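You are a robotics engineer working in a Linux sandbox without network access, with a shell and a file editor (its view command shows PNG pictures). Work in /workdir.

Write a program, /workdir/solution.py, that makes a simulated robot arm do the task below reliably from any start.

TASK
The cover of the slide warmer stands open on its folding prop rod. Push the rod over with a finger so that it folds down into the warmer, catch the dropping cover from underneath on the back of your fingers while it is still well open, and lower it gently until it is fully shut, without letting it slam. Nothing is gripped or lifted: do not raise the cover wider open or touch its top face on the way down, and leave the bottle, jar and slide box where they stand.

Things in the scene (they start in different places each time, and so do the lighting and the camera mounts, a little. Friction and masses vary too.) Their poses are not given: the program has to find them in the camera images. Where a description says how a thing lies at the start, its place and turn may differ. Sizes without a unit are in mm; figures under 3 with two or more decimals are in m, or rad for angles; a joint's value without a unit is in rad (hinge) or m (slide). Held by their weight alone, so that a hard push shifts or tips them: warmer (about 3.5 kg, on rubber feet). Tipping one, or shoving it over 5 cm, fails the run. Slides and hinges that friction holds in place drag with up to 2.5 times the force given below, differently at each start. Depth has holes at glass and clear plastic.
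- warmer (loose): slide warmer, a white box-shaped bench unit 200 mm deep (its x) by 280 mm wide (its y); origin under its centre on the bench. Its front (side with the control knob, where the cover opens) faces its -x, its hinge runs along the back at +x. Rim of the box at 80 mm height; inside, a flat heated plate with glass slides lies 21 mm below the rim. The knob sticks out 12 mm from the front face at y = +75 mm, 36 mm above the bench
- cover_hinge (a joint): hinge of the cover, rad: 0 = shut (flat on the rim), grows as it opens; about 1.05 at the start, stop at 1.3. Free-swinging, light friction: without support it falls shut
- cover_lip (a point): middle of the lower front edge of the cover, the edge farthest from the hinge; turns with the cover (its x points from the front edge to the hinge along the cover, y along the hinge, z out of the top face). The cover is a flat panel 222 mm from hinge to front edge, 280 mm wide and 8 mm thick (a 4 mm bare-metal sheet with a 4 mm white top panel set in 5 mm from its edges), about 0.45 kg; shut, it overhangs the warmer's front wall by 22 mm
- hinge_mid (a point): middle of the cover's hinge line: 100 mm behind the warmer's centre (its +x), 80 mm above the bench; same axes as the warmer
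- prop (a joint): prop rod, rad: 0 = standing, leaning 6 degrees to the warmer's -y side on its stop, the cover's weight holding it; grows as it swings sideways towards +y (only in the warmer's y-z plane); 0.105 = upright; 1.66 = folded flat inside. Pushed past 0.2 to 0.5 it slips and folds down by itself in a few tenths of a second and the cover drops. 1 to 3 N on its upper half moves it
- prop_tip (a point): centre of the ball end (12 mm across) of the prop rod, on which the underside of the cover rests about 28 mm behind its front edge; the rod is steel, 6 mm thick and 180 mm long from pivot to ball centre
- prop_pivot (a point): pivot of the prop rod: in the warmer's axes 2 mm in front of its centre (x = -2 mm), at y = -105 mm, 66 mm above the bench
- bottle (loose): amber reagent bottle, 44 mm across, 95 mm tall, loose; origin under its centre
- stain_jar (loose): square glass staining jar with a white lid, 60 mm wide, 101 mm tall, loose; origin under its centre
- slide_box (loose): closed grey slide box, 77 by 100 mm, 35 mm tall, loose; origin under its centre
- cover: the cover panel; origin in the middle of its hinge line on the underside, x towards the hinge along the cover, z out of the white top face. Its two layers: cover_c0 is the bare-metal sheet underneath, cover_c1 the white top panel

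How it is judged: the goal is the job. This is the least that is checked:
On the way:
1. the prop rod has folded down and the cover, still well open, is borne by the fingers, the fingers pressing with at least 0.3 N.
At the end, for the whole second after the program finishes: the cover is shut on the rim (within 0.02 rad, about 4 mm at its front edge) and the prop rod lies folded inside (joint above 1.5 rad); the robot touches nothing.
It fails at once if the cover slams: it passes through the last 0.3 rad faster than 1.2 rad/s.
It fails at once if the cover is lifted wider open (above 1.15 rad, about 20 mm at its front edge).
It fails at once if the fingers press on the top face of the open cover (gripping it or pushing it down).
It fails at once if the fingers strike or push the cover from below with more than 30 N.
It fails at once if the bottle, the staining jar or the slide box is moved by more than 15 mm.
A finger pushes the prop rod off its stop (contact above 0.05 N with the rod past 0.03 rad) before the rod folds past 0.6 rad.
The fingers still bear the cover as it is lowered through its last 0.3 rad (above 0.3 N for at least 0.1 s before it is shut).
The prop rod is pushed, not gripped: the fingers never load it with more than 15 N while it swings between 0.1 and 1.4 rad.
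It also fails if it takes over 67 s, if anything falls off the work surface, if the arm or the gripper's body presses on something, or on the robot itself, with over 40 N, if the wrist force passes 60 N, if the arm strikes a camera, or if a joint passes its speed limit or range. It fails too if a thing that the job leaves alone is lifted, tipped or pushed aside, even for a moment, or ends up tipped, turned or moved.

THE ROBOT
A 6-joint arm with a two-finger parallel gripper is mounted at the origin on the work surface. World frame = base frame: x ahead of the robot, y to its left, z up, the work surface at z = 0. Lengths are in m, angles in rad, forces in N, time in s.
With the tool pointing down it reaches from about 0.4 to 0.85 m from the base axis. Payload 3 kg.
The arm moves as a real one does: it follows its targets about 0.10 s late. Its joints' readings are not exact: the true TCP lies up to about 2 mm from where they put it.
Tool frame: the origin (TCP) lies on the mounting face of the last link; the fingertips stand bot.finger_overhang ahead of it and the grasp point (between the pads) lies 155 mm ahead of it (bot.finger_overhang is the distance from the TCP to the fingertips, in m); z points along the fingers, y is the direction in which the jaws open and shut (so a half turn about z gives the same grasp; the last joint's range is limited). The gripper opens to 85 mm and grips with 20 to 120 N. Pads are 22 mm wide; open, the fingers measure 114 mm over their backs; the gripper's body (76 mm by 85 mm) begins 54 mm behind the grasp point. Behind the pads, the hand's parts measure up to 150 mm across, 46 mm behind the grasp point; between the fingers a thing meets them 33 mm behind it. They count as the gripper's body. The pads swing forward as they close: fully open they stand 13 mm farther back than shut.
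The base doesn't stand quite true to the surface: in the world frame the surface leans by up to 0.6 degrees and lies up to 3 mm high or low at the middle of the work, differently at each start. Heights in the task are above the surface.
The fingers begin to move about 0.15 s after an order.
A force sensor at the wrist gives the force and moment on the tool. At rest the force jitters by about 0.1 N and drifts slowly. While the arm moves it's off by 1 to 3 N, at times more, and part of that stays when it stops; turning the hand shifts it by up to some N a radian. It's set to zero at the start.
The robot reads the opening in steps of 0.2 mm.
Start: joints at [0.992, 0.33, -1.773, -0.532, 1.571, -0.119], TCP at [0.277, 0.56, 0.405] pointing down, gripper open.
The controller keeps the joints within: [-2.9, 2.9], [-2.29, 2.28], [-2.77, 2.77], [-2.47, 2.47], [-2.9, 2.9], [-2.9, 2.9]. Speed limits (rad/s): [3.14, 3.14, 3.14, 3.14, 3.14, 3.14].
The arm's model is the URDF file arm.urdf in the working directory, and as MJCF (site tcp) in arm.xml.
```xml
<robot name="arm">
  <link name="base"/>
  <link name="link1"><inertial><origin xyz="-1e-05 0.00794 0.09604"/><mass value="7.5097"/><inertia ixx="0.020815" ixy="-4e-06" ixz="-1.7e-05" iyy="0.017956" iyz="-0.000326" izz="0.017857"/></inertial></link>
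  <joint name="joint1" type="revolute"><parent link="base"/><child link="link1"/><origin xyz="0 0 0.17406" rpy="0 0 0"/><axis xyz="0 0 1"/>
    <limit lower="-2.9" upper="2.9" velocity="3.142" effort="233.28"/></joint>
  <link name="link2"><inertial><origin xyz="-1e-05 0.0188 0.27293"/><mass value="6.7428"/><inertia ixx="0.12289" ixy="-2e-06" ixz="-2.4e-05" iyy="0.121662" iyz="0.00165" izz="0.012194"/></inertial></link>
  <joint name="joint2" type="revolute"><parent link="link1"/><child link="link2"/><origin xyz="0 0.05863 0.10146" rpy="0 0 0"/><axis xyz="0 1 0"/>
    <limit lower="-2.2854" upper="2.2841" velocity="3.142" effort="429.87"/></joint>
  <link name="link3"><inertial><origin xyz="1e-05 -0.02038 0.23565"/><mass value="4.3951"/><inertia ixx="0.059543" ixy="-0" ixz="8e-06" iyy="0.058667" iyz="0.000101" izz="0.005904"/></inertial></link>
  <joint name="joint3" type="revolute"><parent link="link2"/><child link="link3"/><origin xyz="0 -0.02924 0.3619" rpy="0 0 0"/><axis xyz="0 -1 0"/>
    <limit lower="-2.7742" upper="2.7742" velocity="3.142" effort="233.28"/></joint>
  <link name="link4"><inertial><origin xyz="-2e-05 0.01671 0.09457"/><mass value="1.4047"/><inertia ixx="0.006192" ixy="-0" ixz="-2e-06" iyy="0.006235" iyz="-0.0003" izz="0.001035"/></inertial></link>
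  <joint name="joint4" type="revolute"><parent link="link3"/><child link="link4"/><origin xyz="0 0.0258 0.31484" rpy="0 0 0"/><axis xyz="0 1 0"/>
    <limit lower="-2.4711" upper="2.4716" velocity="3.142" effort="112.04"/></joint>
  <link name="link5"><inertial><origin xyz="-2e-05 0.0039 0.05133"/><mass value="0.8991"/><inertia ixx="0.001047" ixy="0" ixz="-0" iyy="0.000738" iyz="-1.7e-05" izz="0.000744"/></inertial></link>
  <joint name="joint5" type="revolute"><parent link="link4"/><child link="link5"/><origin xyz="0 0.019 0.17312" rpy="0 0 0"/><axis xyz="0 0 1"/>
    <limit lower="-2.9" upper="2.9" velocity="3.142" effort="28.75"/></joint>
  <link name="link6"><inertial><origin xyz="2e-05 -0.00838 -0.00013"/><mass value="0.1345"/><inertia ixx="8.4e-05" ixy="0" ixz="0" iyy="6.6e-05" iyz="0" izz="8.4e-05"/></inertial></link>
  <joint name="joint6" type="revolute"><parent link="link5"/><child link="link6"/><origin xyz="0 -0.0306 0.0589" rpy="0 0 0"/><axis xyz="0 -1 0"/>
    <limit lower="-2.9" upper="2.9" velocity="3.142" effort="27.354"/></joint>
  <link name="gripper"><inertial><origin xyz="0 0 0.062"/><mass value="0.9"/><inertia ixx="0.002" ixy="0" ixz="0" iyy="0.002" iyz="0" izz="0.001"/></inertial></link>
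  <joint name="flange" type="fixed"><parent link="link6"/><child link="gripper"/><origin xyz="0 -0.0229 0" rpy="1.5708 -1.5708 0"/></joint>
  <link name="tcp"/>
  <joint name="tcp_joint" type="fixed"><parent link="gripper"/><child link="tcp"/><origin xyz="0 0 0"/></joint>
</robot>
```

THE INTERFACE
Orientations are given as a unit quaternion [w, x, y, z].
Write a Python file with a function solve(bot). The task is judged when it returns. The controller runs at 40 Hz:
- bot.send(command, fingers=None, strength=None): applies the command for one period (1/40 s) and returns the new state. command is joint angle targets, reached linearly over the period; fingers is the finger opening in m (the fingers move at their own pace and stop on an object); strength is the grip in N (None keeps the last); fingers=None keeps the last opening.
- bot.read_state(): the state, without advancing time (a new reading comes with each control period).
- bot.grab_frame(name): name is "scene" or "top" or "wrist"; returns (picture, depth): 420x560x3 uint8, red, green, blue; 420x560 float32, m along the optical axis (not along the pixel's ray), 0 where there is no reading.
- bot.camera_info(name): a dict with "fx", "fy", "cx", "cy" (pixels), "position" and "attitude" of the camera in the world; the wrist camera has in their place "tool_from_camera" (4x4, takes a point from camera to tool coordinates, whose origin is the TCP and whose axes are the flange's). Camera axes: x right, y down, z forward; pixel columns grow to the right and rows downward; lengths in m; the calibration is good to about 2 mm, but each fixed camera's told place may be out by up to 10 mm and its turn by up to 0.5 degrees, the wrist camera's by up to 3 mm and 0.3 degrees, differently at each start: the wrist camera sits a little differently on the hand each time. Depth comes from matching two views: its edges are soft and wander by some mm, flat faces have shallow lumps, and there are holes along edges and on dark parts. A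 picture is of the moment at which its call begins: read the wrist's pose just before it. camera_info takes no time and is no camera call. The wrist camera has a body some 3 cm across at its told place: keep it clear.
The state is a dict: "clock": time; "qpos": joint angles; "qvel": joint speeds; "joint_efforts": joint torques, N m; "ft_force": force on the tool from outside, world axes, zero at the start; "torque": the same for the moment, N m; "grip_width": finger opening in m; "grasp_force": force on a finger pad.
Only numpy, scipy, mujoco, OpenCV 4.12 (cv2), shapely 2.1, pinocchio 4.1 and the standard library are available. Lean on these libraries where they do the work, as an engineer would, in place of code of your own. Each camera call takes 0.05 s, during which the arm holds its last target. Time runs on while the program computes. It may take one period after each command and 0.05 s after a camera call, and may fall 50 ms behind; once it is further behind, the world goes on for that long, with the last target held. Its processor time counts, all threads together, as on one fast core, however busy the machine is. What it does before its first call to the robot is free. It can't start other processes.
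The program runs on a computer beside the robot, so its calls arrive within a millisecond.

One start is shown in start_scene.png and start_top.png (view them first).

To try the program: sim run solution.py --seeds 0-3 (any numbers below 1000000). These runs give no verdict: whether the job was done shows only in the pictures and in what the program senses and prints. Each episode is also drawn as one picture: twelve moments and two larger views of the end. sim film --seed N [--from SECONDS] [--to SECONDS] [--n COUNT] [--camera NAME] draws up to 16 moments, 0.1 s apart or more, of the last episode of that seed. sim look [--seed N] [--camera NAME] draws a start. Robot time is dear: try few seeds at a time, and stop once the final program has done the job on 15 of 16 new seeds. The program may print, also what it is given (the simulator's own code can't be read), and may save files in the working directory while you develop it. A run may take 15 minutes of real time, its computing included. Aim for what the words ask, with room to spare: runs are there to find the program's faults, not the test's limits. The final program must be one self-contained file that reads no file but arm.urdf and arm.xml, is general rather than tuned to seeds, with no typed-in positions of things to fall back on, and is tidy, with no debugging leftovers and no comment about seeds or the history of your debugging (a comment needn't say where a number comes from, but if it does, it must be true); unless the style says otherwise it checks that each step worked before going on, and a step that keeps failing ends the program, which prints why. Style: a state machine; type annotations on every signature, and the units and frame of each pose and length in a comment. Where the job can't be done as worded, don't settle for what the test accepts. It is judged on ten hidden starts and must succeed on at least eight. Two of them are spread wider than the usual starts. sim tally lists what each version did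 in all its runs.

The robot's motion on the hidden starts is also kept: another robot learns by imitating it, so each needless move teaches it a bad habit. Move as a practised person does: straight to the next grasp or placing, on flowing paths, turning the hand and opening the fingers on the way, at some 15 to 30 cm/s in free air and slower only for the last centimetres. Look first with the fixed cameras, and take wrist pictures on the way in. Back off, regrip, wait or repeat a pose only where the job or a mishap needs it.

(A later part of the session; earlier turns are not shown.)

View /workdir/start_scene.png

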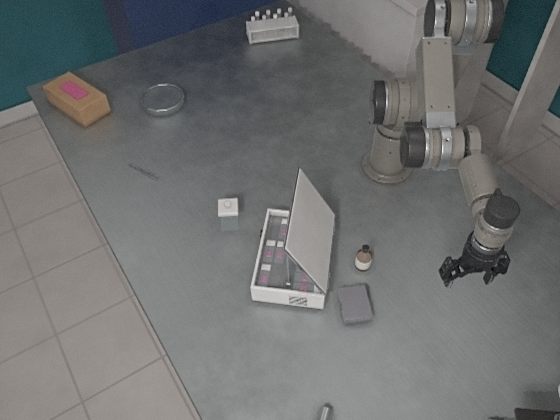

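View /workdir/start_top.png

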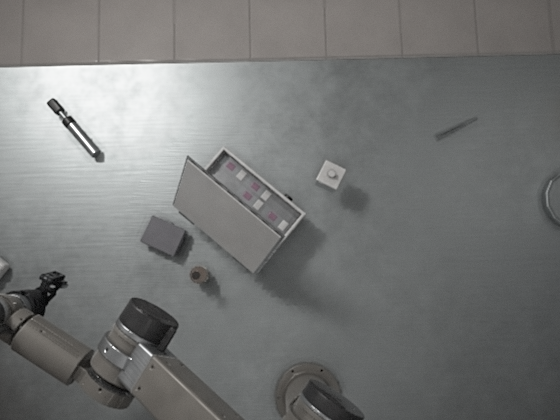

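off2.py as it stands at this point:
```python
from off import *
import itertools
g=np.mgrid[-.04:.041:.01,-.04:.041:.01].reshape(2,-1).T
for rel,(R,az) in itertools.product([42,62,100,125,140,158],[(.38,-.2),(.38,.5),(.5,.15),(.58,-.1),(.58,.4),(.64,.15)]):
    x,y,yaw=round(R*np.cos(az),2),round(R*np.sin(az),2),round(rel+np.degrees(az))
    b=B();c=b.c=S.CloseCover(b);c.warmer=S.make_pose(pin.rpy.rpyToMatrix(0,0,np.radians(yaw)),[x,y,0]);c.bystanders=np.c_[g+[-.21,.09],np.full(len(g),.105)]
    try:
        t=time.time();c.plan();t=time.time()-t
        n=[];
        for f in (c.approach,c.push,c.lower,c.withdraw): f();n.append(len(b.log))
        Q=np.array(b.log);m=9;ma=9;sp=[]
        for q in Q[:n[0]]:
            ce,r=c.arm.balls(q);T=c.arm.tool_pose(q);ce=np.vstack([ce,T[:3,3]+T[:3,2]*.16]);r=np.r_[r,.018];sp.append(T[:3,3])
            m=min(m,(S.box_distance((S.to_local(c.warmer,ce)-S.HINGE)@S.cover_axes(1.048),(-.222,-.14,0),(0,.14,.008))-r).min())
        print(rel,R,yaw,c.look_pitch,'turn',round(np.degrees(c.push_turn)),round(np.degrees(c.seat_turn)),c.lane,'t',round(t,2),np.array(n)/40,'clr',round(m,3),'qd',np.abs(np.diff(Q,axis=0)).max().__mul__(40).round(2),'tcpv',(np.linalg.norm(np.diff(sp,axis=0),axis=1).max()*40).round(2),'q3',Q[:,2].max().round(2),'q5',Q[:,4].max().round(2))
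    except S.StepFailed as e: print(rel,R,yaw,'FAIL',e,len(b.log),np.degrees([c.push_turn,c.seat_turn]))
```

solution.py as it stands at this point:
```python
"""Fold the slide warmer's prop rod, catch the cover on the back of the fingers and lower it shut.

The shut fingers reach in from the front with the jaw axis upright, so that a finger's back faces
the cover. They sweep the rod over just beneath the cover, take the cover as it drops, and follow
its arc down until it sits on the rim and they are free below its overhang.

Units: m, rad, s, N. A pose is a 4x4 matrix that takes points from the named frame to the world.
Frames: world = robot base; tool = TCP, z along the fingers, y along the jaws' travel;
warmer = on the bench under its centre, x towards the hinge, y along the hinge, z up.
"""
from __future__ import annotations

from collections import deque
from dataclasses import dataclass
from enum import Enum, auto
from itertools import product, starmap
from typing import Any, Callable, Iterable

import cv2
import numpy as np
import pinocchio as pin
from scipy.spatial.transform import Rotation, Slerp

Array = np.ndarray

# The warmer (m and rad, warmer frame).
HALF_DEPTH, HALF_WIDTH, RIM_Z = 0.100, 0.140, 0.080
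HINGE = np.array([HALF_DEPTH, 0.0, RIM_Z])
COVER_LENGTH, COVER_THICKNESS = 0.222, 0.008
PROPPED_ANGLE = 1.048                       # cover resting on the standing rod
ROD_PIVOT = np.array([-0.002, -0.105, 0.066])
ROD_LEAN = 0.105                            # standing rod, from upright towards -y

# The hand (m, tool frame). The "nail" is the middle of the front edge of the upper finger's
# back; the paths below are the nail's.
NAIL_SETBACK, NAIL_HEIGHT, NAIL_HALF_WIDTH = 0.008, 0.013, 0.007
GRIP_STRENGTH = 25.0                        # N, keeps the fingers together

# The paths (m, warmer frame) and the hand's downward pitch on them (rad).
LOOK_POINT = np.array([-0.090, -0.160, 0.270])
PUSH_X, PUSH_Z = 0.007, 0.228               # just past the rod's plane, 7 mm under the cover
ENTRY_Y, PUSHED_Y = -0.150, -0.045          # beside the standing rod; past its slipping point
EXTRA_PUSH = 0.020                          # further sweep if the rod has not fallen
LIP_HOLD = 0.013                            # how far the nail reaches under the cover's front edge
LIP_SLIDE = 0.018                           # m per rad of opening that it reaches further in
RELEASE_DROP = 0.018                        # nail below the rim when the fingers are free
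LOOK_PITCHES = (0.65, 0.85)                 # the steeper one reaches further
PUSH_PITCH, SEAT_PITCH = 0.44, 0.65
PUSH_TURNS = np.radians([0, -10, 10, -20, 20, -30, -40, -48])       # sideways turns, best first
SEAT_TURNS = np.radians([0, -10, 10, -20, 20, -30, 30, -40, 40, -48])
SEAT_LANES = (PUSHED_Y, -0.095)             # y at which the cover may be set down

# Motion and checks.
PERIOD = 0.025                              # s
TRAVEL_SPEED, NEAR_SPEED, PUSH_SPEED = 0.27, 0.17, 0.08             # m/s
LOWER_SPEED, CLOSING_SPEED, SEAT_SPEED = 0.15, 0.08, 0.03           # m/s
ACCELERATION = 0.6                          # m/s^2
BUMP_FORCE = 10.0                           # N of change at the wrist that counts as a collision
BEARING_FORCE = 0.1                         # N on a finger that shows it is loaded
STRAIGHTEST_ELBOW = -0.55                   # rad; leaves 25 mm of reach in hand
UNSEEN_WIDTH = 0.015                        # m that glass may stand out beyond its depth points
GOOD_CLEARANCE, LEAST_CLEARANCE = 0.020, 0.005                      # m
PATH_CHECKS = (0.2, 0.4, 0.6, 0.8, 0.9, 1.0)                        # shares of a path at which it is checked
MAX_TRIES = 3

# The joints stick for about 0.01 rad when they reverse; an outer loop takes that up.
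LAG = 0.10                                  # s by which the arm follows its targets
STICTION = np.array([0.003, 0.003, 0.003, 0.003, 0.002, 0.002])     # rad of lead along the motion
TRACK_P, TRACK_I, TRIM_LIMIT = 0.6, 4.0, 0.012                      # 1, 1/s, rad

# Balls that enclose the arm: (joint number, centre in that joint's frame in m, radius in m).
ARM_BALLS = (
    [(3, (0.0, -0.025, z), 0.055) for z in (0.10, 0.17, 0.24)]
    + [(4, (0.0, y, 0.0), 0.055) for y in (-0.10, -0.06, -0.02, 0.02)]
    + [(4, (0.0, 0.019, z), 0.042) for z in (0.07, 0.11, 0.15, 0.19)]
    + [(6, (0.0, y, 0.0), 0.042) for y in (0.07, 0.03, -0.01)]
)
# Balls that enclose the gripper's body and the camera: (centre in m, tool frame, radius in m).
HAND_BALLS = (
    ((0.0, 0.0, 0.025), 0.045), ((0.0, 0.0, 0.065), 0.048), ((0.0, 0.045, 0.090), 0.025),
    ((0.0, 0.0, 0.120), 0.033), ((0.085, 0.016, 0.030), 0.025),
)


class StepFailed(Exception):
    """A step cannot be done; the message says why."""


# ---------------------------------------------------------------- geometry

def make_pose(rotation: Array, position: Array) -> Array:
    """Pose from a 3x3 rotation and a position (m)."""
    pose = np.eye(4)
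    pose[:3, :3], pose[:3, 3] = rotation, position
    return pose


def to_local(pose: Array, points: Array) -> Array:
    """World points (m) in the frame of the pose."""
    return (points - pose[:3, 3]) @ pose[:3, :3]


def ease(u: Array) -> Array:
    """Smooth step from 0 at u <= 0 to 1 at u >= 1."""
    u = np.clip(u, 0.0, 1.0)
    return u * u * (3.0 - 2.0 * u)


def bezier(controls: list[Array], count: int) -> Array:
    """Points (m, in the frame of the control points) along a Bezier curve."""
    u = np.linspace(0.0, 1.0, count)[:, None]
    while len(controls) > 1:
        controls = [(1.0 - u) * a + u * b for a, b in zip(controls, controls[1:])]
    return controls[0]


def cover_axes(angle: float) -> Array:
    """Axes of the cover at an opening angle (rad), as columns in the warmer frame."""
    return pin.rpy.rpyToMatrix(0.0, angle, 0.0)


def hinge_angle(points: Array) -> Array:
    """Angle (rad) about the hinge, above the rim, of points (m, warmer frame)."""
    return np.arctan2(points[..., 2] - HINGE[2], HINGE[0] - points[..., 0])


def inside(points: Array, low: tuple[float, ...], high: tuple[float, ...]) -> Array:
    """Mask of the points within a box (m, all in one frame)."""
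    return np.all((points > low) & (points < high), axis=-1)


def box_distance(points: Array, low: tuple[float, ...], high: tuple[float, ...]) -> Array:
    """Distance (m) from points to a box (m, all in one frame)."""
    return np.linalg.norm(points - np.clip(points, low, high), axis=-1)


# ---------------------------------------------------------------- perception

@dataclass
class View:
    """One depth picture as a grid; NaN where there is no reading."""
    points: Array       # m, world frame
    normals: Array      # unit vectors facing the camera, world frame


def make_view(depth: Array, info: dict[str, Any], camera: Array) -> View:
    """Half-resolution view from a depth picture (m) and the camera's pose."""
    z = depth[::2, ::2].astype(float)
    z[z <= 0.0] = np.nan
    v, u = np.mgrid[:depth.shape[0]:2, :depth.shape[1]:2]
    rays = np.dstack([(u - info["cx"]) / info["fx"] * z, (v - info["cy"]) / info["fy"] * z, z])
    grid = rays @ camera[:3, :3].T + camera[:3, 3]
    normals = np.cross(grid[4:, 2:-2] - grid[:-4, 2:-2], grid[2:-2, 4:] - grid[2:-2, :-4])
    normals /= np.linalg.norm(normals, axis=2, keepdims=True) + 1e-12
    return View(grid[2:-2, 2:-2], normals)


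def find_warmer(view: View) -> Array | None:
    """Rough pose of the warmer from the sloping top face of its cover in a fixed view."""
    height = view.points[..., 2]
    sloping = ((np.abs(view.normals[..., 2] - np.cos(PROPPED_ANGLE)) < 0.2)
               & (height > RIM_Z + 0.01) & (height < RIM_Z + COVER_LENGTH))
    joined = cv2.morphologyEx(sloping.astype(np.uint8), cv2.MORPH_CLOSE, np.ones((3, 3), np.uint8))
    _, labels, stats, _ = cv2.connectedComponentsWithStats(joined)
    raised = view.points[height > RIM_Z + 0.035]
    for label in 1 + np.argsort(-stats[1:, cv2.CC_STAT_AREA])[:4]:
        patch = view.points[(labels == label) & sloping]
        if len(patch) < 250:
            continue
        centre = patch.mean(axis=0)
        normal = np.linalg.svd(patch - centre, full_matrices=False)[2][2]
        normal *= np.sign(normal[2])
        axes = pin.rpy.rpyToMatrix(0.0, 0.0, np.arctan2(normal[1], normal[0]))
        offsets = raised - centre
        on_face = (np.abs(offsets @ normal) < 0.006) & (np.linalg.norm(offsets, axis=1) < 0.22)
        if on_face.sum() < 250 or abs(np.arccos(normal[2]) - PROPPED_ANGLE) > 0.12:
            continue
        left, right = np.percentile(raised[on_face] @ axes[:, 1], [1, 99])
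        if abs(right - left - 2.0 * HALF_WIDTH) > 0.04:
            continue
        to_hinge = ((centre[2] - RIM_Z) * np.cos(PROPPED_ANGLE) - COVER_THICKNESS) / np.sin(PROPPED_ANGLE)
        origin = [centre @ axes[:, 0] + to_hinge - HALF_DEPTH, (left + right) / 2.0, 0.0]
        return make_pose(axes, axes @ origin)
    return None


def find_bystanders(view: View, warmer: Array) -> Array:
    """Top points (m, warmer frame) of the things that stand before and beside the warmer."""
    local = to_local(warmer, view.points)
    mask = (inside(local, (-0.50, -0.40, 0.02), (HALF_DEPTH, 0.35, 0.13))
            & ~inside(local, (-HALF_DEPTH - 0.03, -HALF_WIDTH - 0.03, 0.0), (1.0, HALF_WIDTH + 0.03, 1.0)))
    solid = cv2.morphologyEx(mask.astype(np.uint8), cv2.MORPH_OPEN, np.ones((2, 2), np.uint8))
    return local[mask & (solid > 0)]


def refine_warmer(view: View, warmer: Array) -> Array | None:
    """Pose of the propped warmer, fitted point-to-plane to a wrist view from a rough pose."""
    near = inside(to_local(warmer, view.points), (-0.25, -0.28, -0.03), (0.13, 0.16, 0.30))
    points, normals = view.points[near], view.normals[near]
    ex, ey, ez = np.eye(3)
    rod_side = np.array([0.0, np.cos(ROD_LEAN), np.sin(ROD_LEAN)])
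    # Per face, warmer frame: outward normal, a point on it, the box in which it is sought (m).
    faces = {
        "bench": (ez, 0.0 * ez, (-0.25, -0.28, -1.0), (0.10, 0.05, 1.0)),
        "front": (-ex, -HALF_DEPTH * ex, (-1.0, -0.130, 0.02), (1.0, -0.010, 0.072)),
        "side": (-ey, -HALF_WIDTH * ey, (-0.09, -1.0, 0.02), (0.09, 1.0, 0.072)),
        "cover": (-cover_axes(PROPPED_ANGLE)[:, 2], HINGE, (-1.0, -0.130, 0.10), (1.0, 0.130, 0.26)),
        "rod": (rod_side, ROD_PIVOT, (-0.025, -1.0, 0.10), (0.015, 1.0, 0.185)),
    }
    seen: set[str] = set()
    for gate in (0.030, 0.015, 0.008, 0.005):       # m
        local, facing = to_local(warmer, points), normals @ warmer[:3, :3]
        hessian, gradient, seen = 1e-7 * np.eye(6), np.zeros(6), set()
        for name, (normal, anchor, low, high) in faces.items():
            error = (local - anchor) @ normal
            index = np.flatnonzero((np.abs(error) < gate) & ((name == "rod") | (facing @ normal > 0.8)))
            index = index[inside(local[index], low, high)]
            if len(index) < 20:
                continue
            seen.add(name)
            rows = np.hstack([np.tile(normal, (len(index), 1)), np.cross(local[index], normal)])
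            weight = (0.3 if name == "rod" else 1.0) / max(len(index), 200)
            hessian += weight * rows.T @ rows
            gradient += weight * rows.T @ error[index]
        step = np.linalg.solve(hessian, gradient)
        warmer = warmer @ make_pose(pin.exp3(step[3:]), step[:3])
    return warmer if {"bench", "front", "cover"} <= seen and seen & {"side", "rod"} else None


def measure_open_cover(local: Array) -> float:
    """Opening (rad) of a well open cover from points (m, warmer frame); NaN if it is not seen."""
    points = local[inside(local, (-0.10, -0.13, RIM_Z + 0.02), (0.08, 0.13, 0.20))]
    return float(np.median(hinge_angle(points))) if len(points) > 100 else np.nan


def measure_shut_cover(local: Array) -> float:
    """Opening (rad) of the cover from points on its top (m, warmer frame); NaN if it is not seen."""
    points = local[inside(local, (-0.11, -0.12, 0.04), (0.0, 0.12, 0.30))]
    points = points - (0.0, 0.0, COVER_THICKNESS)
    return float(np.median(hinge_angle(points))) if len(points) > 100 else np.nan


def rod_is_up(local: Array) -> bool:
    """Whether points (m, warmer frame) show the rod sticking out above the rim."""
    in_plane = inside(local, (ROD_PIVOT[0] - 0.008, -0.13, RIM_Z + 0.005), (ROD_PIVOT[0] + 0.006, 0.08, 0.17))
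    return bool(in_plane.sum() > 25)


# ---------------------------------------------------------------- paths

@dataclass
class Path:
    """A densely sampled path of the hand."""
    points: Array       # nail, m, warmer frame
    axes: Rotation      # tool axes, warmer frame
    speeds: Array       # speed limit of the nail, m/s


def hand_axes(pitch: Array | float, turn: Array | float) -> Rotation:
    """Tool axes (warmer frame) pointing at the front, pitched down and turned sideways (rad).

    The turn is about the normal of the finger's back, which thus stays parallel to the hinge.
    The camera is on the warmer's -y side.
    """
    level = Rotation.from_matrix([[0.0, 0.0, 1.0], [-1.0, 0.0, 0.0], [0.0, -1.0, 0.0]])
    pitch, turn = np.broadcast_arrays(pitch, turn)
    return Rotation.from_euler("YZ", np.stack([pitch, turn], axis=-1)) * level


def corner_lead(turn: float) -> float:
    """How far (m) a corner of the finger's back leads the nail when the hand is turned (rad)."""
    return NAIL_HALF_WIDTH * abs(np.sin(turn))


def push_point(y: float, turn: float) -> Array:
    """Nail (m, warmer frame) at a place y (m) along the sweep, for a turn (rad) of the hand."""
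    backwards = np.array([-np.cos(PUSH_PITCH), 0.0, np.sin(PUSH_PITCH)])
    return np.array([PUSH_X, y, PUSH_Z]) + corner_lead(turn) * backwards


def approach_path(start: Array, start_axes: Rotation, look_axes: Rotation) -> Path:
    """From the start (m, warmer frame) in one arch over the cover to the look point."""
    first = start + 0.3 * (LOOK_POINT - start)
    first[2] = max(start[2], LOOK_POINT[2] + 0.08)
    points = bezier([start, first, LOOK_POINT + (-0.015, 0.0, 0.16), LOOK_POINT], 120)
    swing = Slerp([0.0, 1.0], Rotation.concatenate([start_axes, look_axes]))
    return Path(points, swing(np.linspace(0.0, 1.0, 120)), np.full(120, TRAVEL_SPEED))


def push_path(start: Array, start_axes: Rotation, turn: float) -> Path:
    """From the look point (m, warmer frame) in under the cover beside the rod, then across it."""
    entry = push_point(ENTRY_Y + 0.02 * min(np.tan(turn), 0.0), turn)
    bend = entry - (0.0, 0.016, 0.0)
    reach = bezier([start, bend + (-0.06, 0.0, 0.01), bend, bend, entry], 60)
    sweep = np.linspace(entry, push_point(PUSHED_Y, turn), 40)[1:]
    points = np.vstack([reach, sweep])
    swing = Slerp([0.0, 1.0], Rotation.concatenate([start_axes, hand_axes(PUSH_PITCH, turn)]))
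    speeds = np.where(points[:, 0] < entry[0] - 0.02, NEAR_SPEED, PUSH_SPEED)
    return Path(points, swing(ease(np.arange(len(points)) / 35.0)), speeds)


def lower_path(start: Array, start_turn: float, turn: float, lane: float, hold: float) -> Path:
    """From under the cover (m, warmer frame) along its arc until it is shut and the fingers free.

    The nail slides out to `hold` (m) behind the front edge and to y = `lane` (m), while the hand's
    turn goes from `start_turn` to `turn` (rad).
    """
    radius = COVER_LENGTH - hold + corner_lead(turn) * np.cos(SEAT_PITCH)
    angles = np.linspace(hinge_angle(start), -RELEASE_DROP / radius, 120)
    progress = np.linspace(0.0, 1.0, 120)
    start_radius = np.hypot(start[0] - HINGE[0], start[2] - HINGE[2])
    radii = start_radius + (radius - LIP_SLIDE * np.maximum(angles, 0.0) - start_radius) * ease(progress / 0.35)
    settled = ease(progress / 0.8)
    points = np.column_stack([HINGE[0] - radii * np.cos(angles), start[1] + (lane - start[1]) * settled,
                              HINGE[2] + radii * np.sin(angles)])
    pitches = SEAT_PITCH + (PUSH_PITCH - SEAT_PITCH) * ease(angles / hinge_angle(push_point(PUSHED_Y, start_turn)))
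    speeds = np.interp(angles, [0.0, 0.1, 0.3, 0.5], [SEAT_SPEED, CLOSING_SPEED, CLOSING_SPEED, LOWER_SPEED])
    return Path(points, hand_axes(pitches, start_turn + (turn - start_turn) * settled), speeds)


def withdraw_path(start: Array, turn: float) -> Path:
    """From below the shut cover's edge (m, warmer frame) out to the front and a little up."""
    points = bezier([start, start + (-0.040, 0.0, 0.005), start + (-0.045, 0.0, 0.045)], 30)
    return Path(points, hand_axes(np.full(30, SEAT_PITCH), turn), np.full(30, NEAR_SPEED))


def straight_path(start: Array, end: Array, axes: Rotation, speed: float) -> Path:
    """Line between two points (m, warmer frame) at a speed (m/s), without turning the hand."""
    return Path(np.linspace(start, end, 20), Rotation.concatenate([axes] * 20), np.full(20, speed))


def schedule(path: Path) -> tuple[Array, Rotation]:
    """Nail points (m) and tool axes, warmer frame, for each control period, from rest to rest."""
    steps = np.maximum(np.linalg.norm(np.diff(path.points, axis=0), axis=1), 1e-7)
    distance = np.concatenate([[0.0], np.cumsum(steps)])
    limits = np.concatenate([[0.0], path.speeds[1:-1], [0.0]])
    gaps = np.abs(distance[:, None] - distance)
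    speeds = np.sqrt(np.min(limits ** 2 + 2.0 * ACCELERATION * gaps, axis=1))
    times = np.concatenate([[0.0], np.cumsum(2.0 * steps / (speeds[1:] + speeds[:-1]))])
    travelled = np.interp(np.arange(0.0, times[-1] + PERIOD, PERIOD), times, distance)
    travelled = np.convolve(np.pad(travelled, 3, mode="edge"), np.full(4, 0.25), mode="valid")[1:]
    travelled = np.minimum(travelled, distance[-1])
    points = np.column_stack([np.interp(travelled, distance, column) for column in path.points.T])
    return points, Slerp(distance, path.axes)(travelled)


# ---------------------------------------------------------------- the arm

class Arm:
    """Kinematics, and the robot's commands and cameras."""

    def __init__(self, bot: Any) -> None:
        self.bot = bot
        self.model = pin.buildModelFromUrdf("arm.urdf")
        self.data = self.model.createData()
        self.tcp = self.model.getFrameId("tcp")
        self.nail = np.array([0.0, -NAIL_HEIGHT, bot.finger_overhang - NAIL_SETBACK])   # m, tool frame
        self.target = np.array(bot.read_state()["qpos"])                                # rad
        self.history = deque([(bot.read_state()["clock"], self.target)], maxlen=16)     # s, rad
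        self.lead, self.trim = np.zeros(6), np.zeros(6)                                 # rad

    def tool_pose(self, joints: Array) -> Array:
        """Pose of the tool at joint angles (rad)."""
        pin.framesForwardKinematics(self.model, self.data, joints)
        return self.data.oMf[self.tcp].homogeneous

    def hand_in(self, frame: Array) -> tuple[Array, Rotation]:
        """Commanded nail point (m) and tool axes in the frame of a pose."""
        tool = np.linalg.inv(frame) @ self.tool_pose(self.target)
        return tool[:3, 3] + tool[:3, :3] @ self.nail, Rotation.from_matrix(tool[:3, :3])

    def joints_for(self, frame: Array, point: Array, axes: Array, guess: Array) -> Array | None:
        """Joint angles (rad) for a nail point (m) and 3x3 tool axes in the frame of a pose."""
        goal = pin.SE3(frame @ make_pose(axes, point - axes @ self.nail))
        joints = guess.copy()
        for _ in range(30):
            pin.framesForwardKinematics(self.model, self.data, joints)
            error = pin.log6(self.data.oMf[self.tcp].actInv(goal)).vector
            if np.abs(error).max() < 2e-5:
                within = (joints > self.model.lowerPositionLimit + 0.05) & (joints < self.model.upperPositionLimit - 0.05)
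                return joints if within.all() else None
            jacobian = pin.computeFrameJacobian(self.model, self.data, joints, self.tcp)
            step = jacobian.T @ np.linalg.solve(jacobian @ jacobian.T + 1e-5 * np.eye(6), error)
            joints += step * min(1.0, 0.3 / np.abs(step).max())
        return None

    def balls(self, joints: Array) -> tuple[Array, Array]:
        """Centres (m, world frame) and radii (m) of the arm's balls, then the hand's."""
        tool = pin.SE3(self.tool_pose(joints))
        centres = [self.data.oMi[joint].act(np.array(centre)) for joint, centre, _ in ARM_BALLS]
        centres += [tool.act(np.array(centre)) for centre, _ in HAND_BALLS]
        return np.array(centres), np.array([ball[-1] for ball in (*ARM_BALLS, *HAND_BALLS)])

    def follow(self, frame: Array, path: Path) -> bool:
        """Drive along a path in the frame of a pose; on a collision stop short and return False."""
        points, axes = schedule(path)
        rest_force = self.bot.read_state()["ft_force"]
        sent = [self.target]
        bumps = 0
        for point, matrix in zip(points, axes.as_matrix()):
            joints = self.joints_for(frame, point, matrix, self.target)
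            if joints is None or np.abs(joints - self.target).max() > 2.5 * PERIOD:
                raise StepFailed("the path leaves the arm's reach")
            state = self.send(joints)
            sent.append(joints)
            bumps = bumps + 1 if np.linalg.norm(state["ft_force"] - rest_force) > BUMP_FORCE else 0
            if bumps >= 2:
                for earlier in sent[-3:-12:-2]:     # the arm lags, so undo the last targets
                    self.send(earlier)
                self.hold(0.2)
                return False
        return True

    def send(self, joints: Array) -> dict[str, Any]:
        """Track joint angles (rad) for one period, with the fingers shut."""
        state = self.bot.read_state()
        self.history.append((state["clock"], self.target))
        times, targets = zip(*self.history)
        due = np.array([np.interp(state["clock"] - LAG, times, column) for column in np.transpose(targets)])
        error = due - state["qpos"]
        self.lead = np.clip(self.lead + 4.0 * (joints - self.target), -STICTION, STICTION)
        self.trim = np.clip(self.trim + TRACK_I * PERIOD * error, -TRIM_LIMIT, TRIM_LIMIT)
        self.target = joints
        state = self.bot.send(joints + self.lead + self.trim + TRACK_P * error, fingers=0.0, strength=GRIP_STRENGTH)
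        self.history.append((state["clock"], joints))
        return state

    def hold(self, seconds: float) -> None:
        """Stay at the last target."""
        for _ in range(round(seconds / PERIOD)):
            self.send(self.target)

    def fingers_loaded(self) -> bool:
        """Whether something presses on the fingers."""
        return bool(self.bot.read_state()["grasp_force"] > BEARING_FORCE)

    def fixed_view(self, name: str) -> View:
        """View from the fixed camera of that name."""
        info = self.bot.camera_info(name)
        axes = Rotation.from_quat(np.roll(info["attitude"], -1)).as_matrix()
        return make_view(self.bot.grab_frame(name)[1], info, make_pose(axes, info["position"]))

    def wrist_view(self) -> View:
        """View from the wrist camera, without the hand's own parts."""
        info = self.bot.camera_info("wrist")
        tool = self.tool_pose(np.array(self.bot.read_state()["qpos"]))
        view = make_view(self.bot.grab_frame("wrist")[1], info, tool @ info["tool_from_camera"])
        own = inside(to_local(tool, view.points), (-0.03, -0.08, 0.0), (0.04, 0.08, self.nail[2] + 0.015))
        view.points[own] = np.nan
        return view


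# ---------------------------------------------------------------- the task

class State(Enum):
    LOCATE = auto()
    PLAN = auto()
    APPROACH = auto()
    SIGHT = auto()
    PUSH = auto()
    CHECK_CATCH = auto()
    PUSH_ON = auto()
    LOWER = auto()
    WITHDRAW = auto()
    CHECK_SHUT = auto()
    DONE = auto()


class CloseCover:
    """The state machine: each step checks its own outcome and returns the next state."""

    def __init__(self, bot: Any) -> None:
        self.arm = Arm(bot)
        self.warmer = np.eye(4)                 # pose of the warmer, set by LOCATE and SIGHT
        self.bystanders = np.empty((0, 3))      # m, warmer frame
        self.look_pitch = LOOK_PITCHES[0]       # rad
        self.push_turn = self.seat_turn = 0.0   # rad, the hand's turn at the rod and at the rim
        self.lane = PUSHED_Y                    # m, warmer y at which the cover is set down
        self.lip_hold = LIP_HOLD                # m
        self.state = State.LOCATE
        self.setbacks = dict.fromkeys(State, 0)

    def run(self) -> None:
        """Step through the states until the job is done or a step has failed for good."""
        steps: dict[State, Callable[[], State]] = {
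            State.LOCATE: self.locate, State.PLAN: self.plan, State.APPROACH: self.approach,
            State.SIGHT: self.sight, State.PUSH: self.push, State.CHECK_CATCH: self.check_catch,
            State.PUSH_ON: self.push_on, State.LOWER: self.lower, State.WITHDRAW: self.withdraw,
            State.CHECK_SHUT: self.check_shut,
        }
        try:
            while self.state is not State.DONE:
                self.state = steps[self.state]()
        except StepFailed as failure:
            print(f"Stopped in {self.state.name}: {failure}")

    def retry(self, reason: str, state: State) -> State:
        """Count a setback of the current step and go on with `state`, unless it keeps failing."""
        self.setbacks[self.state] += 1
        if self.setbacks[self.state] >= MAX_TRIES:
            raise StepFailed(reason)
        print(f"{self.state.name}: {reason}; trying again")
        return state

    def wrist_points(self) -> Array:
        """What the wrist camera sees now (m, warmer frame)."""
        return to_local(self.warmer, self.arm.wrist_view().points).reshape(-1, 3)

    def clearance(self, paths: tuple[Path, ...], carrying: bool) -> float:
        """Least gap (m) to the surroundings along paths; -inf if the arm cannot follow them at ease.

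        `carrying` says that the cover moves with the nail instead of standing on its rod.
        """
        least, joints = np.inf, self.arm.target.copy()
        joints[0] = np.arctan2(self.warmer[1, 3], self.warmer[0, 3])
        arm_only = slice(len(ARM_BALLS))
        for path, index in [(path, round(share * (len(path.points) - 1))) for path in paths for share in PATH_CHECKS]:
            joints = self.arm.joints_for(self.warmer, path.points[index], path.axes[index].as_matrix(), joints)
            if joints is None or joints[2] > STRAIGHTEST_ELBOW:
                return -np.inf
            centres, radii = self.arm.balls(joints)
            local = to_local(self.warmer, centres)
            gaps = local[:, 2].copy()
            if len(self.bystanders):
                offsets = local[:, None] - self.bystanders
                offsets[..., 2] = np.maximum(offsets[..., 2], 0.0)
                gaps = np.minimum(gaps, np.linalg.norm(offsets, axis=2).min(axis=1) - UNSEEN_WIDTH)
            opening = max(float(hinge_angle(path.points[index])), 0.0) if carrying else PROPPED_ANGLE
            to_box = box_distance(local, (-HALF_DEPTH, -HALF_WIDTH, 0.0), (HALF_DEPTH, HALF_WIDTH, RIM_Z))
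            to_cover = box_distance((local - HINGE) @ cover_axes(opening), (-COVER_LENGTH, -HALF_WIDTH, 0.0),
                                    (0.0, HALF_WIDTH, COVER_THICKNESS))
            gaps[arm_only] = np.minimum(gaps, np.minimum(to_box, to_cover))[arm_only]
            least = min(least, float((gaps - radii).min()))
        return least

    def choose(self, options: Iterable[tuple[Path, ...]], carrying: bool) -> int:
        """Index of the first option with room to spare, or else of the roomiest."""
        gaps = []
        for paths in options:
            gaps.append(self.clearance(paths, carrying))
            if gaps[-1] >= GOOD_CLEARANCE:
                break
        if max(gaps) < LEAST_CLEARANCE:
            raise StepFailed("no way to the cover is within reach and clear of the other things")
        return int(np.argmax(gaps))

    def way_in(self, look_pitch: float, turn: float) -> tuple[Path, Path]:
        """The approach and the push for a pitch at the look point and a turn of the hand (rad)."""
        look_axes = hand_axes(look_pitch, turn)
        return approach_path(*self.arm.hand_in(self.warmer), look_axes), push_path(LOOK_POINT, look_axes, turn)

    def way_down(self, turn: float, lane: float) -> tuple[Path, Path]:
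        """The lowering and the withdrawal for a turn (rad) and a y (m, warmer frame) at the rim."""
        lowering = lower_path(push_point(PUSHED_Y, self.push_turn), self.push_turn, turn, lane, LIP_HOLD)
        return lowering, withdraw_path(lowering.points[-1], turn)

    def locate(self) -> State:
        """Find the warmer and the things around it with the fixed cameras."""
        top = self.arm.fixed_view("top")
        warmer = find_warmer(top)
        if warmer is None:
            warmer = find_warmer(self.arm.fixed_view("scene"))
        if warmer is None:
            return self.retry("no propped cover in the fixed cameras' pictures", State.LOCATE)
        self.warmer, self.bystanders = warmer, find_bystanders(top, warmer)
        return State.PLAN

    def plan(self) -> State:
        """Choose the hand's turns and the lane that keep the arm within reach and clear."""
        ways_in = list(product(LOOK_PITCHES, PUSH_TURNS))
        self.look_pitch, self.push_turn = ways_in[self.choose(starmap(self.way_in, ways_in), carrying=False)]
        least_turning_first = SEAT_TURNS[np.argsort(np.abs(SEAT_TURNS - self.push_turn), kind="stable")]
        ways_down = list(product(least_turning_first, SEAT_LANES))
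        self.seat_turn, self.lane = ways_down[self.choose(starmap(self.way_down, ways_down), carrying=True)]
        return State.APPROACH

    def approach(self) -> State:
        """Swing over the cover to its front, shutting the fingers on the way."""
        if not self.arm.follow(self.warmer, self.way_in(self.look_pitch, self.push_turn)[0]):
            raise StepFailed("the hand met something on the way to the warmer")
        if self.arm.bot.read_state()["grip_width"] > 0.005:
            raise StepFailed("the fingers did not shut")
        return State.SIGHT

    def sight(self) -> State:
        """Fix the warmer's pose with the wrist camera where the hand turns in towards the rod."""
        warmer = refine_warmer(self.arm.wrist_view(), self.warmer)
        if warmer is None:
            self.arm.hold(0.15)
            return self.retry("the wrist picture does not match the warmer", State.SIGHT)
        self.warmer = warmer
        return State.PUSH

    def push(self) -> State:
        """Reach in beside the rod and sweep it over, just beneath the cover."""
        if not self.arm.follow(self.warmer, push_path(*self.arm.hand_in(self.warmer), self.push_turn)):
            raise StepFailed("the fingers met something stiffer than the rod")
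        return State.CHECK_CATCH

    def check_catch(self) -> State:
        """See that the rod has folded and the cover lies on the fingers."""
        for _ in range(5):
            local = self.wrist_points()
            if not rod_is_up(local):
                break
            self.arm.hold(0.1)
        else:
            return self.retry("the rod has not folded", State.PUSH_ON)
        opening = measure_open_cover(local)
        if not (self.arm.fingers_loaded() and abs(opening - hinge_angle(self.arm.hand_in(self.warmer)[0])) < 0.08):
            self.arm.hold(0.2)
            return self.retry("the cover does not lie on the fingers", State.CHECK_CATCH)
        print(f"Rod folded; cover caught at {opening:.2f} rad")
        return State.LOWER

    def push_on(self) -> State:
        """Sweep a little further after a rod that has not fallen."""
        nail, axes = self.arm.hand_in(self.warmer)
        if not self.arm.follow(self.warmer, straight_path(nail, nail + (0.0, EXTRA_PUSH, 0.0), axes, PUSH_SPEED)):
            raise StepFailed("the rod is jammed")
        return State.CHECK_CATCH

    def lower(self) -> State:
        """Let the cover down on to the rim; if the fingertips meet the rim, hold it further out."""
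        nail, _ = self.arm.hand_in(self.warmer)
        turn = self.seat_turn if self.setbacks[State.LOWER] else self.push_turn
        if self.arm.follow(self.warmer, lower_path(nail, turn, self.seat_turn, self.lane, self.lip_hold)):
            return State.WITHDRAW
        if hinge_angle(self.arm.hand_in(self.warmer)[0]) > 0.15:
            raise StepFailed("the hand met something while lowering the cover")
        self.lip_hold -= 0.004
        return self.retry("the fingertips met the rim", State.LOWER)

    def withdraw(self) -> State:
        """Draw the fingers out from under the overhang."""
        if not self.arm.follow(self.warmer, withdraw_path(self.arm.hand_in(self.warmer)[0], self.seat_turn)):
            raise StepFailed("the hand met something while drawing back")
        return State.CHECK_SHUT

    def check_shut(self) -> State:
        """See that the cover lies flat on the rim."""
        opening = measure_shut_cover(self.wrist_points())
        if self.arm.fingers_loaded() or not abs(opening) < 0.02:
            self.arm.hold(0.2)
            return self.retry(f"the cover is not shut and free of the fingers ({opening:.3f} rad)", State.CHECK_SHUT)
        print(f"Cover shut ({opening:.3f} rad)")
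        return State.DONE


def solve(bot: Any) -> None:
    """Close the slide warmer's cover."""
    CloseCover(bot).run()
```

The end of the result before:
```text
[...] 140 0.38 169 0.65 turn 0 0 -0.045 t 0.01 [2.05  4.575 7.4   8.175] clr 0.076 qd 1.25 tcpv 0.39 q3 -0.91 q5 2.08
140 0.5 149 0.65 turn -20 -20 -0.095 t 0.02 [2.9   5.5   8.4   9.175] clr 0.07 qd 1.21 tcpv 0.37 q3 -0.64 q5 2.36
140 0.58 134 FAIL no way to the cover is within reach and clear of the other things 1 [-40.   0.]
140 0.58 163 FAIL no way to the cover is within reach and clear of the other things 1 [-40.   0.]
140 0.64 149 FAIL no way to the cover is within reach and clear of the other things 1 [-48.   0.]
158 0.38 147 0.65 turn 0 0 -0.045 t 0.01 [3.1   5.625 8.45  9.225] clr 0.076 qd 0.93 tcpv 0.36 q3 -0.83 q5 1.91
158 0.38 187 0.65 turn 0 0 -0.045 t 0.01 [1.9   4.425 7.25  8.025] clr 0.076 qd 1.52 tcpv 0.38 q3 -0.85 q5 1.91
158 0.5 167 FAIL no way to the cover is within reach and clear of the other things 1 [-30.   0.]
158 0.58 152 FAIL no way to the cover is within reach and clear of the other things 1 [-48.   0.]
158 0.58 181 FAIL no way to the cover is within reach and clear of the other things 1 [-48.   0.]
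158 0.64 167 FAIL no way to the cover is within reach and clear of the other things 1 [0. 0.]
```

```bash
cd /workdir; python3 - <<'E'
s=open('solution.py').read()
def R(a,b):
    global s
    assert s.count(a)==1,a
    s=s.replace(a,b)
R("LOOK_PITCHES = (0.65, 0.85)                 # the steeper one reaches further\nPUSH_PITCH, SEAT_PITCH = 0.44, 0.65","LOOK_PITCHES, PUSH_PITCH, SEAT_PITCHES = (0.65, 0.85), 0.44, (0.65, 0.82)   # steeper reaches further")
R("RELEASE_DROP = 0.018                        # nail below the rim when the fingers are free","RELEASE_GAP = 0.008                         # the finger's back below the shut cover's edge")
R("(PUSHED_Y, -0.095)             #","(PUSHED_Y, -0.085, -0.115)     #")
R('''def hand_axes(''','''@dataclass
class Seat:
    """How the hand holds the cover as it reaches the rim."""
    turn: float                 # rad
    pitch: float                # rad
    lane: float                 # m, warmer y
    hold: float = LIP_HOLD      # m from the cover's front edge to the nail


def hand_axes(''')
a=s.index("def lower_path");b=s.index("def straight_path")
s=s[:a]+'''def lower_path(start: Array, start_turn: float, seat: Seat) -> Path:
    """From under the cover along its arc until it is shut and the fingers are free.

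    `start` is the nail (m, warmer frame) and `start_turn` the hand's turn (rad). The nail slides
    outwards all the way, so that the cover's edge never wedges on the sloping finger.
    """
    radius = COVER_LENGTH - seat.hold + corner_lead(seat.turn) * np.cos(seat.pitch)
    angles = np.linspace(hinge_angle(start), -(seat.hold * np.tan(seat.pitch) + RELEASE_GAP) / radius, 120)
    progress = np.linspace(0.0, 1.0, 120)
    start_radius = np.hypot(start[0] - HINGE[0], start[2] - HINGE[2])
    radii = start_radius + (radius - LIP_SLIDE * np.maximum(angles, 0.0) - start_radius) * ease(progress / 0.35)
    settled = ease(progress / 0.8)
    points = np.column_stack([HINGE[0] - radii * np.cos(angles), start[1] + (seat.lane - start[1]) * settled,
                              HINGE[2] + radii * np.sin(angles)])
    openness = ease(angles / hinge_angle(push_point(PUSHED_Y, start_turn)))
    axes = hand_axes(seat.pitch + (PUSH_PITCH - seat.pitch) * openness, start_turn + (seat.turn - start_turn) * settled)
    speeds = np.interp(angles, [0.0, 0.1, 0.3, 0.5], [SEAT_SPEED, CLOSING_SPEED, CLOSING_SPEED, LOWER_SPEED])
    return Path(points, axes, speeds)


def withdraw_path(start: Array, seat: Seat) -> Path:
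    """From below the shut cover's edge (m, warmer frame) out to the front and a little up."""
    points = bezier([start, start + (-0.036, 0.0, 0.005), start + (-0.040, 0.0, 0.045)], 30)
    return Path(points, hand_axes(np.full(30, seat.pitch), seat.turn), np.full(30, NEAR_SPEED))


'''+s[b:]
a=s.index("        self.look_pitch = LOOK");b=s.index("        self.state = State.LOCATE")
s=s[:a]+'''        self.look_pitch, self.push_turn = LOOK_PITCHES[0], 0.0      # rad, set by PLAN
        self.seat = Seat(0.0, SEAT_PITCHES[0], PUSHED_Y)            # set by PLAN
'''+s[b:]
a=s.index("    def way_down");b=s.index("    def locate")
s=s[:a]+'''    def way_down(self, seat: Seat) -> tuple[Path, Path]:
        """The lowering and the withdrawal for one way of holding the cover at the rim."""
        lowering = lower_path(push_point(PUSHED_Y, self.push_turn), self.push_turn, seat)
        return lowering, withdraw_path(lowering.points[-1], seat)

'''+s[b:]
a=s.index("        ways_down = ");b=s.index("        return State.APPROACH")
s=s[:a]+'''        seats = list(starmap(Seat, product(least_turning_first, SEAT_PITCHES, SEAT_LANES)))
        self.seat = seats[self.choose(map(self.way_down, seats), carrying=True)]
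'''+s[b:]
R("turn = self.seat_turn if","turn = self.seat.turn if")
R("lower_path(nail, turn, self.seat_turn, self.lane, self.lip_hold)","lower_path(nail, turn, self.seat)")
R("self.lip_hold -= 0.004","self.seat.hold -= 0.004")
R("[0], self.seat_turn)):","[0], self.seat)):")
R("Choose the hand's turns and the lane that","Choose the hand's attitudes and the lane that")
open('solution.py','w').write(s)
E
sed -i 's/c.seat_turn/c.seat.turn/g; s/c\.lane/c.seat.pitch,c.seat.lane/' off2.py; OMP_NUM_THREADS=1 python3 off2.py | tail -24
```

```text
100 0.38 89 0.65 turn 0 0 0.65 -0.045 t 0.01 [3.675 6.2   9.025 9.775] clr 0.053 qd 0.72 tcpv 0.34 q3 -1.32 q5 2.42
100 0.38 129 0.65 turn 0 0 0.65 -0.045 t 0.01 [2.475 5.    7.825 8.575] clr 0.068 qd 0.76 tcpv 0.38 q3 -1.36 q5 2.42
100 0.5 109 0.65 turn 0 0 0.65 -0.045 t 0.01 [3.275 5.8   8.625 9.375] clr 0.056 qd 0.91 tcpv 0.35 q3 -0.85 q5 2.47
100 0.58 94 0.65 turn -10 -10 0.65 -0.085 t 0.02 [ 3.925  6.475  9.35  10.1  ] clr 0.053 qd 0.93 tcpv 0.32 q3 -0.77 q5 2.62
100 0.58 123 0.65 turn -10 -10 0.65 -0.085 t 0.02 [2.875 5.425 8.3   9.05 ] clr 0.06 qd 0.86 tcpv 0.35 q3 -0.84 q5 2.62
100 0.64 109 0.65 turn -20 -20 0.65 -0.085 t 0.02 [3.525 6.125 9.    9.75 ] clr 0.056 qd 0.76 tcpv 0.32 q3 -0.88 q5 2.72
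125 0.38 114 0.65 turn 0 0 0.65 -0.045 t 0.01 [3.475 6.    8.825 9.575] clr 0.057 qd 0.83 tcpv 0.35 q3 -1.01 q5 2.21
125 0.38 154 0.65 turn 0 0 0.65 -0.045 t 0.01 [2.2   4.725 7.55  8.3  ] clr 0.076 qd 1.05 tcpv 0.39 q3 -1.04 q5 2.21
125 0.5 134 0.65 turn -10 -10 0.65 -0.085 t 0.02 [3.05  5.6   8.475 9.225] clr 0.061 qd 1.22 tcpv 0.36 q3 -0.6 q5 2.37
125 0.58 119 0.65 turn -30 -30 0.65 -0.115 t 0.03 [ 3.75  6.4   9.35 10.1 ] clr 0.052 qd 0.89 tcpv 0.33 q3 -0.84 q5 2.67
125 0.58 148 0.65 turn -30 -30 0.65 -0.115 t 0.03 [2.675 5.325 8.275 9.025] clr 0.062 qd 0.84 tcpv 0.37 q3 -0.91 q5 2.67
125 0.64 134 0.65 turn -40 -30 0.82 -0.115 t 0.11 [3.35  6.075 9.175 9.925] clr 0.055 qd 0.76 tcpv 0.34 q3 -0.84 q5 2.79
140 0.38 129 0.65 turn 0 0 0.65 -0.045 t 0.01 [3.325 5.85  8.675 9.425] clr 0.067 qd 0.92 tcpv 0.36 q3 -0.88 q5 2.07
140 0.38 169 0.65 turn 0 0 0.65 -0.045 t 0.01 [2.05  4.575 7.4   8.15 ] clr 0.076 qd 1.25 tcpv 0.39 q3 -0.91 q5 2.08
140 0.5 149 0.65 turn -20 -20 0.65 -0.085 t 0.02 [2.9   5.5   8.375 9.125] clr 0.07 qd 1.21 tcpv 0.37 q3 -0.64 q5 2.36
140 0.58 134 0.65 turn -40 -30 0.82 -0.115 t 0.11 [ 3.6    6.325  9.425 10.175] clr 0.056 qd 0.98 tcpv 0.34 q3 -0.78 q5 2.68
140 0.58 163 0.65 turn -40 -30 0.82 -0.115 t 0.11 [2.525 5.25  8.35  9.1  ] clr 0.069 qd 0.93 tcpv 0.39 q3 -0.82 q5 2.68
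140 0.64 149 0.65 turn -48 -40 0.82 -0.115 t 0.18 [3.2  6.   9.1  9.85] clr 0.059 qd 0.92 tcpv 0.36 q3 -0.66 q5 2.8
158 0.38 147 0.65 turn 0 0 0.65 -0.045 t 0.01 [3.1   5.625 8.45  9.2  ] clr 0.076 qd 0.93 tcpv 0.36 q3 -0.83 q5 1.91
158 0.38 187 0.65 turn 0 0 0.65 -0.045 t 0.01 [1.9   4.425 7.25  8.   ] clr 0.076 qd 1.52 tcpv 0.38 q3 -0.85 q5 1.91
158 0.5 167 0.65 turn -30 -30 0.65 -0.115 t 0.03 [2.7  5.35 8.3  9.05] clr 0.075 qd 1.32 tcpv 0.38 q3 -0.58 q5 2.32
158 0.58 152 FAIL no way to the cover is within reach and clear of the other things 1 [-48.   0.]
158 0.58 181 0.65 turn -48 -40 0.82 -0.115 t 0.14 [2.325 5.125 8.225 8.975] clr 0.074 qd 1.48 tcpv 0.41 q3 -0.56 q5 2.62
158 0.64 167 FAIL no way to the cover is within reach and clear of the other things 1 [0. 0.]
```

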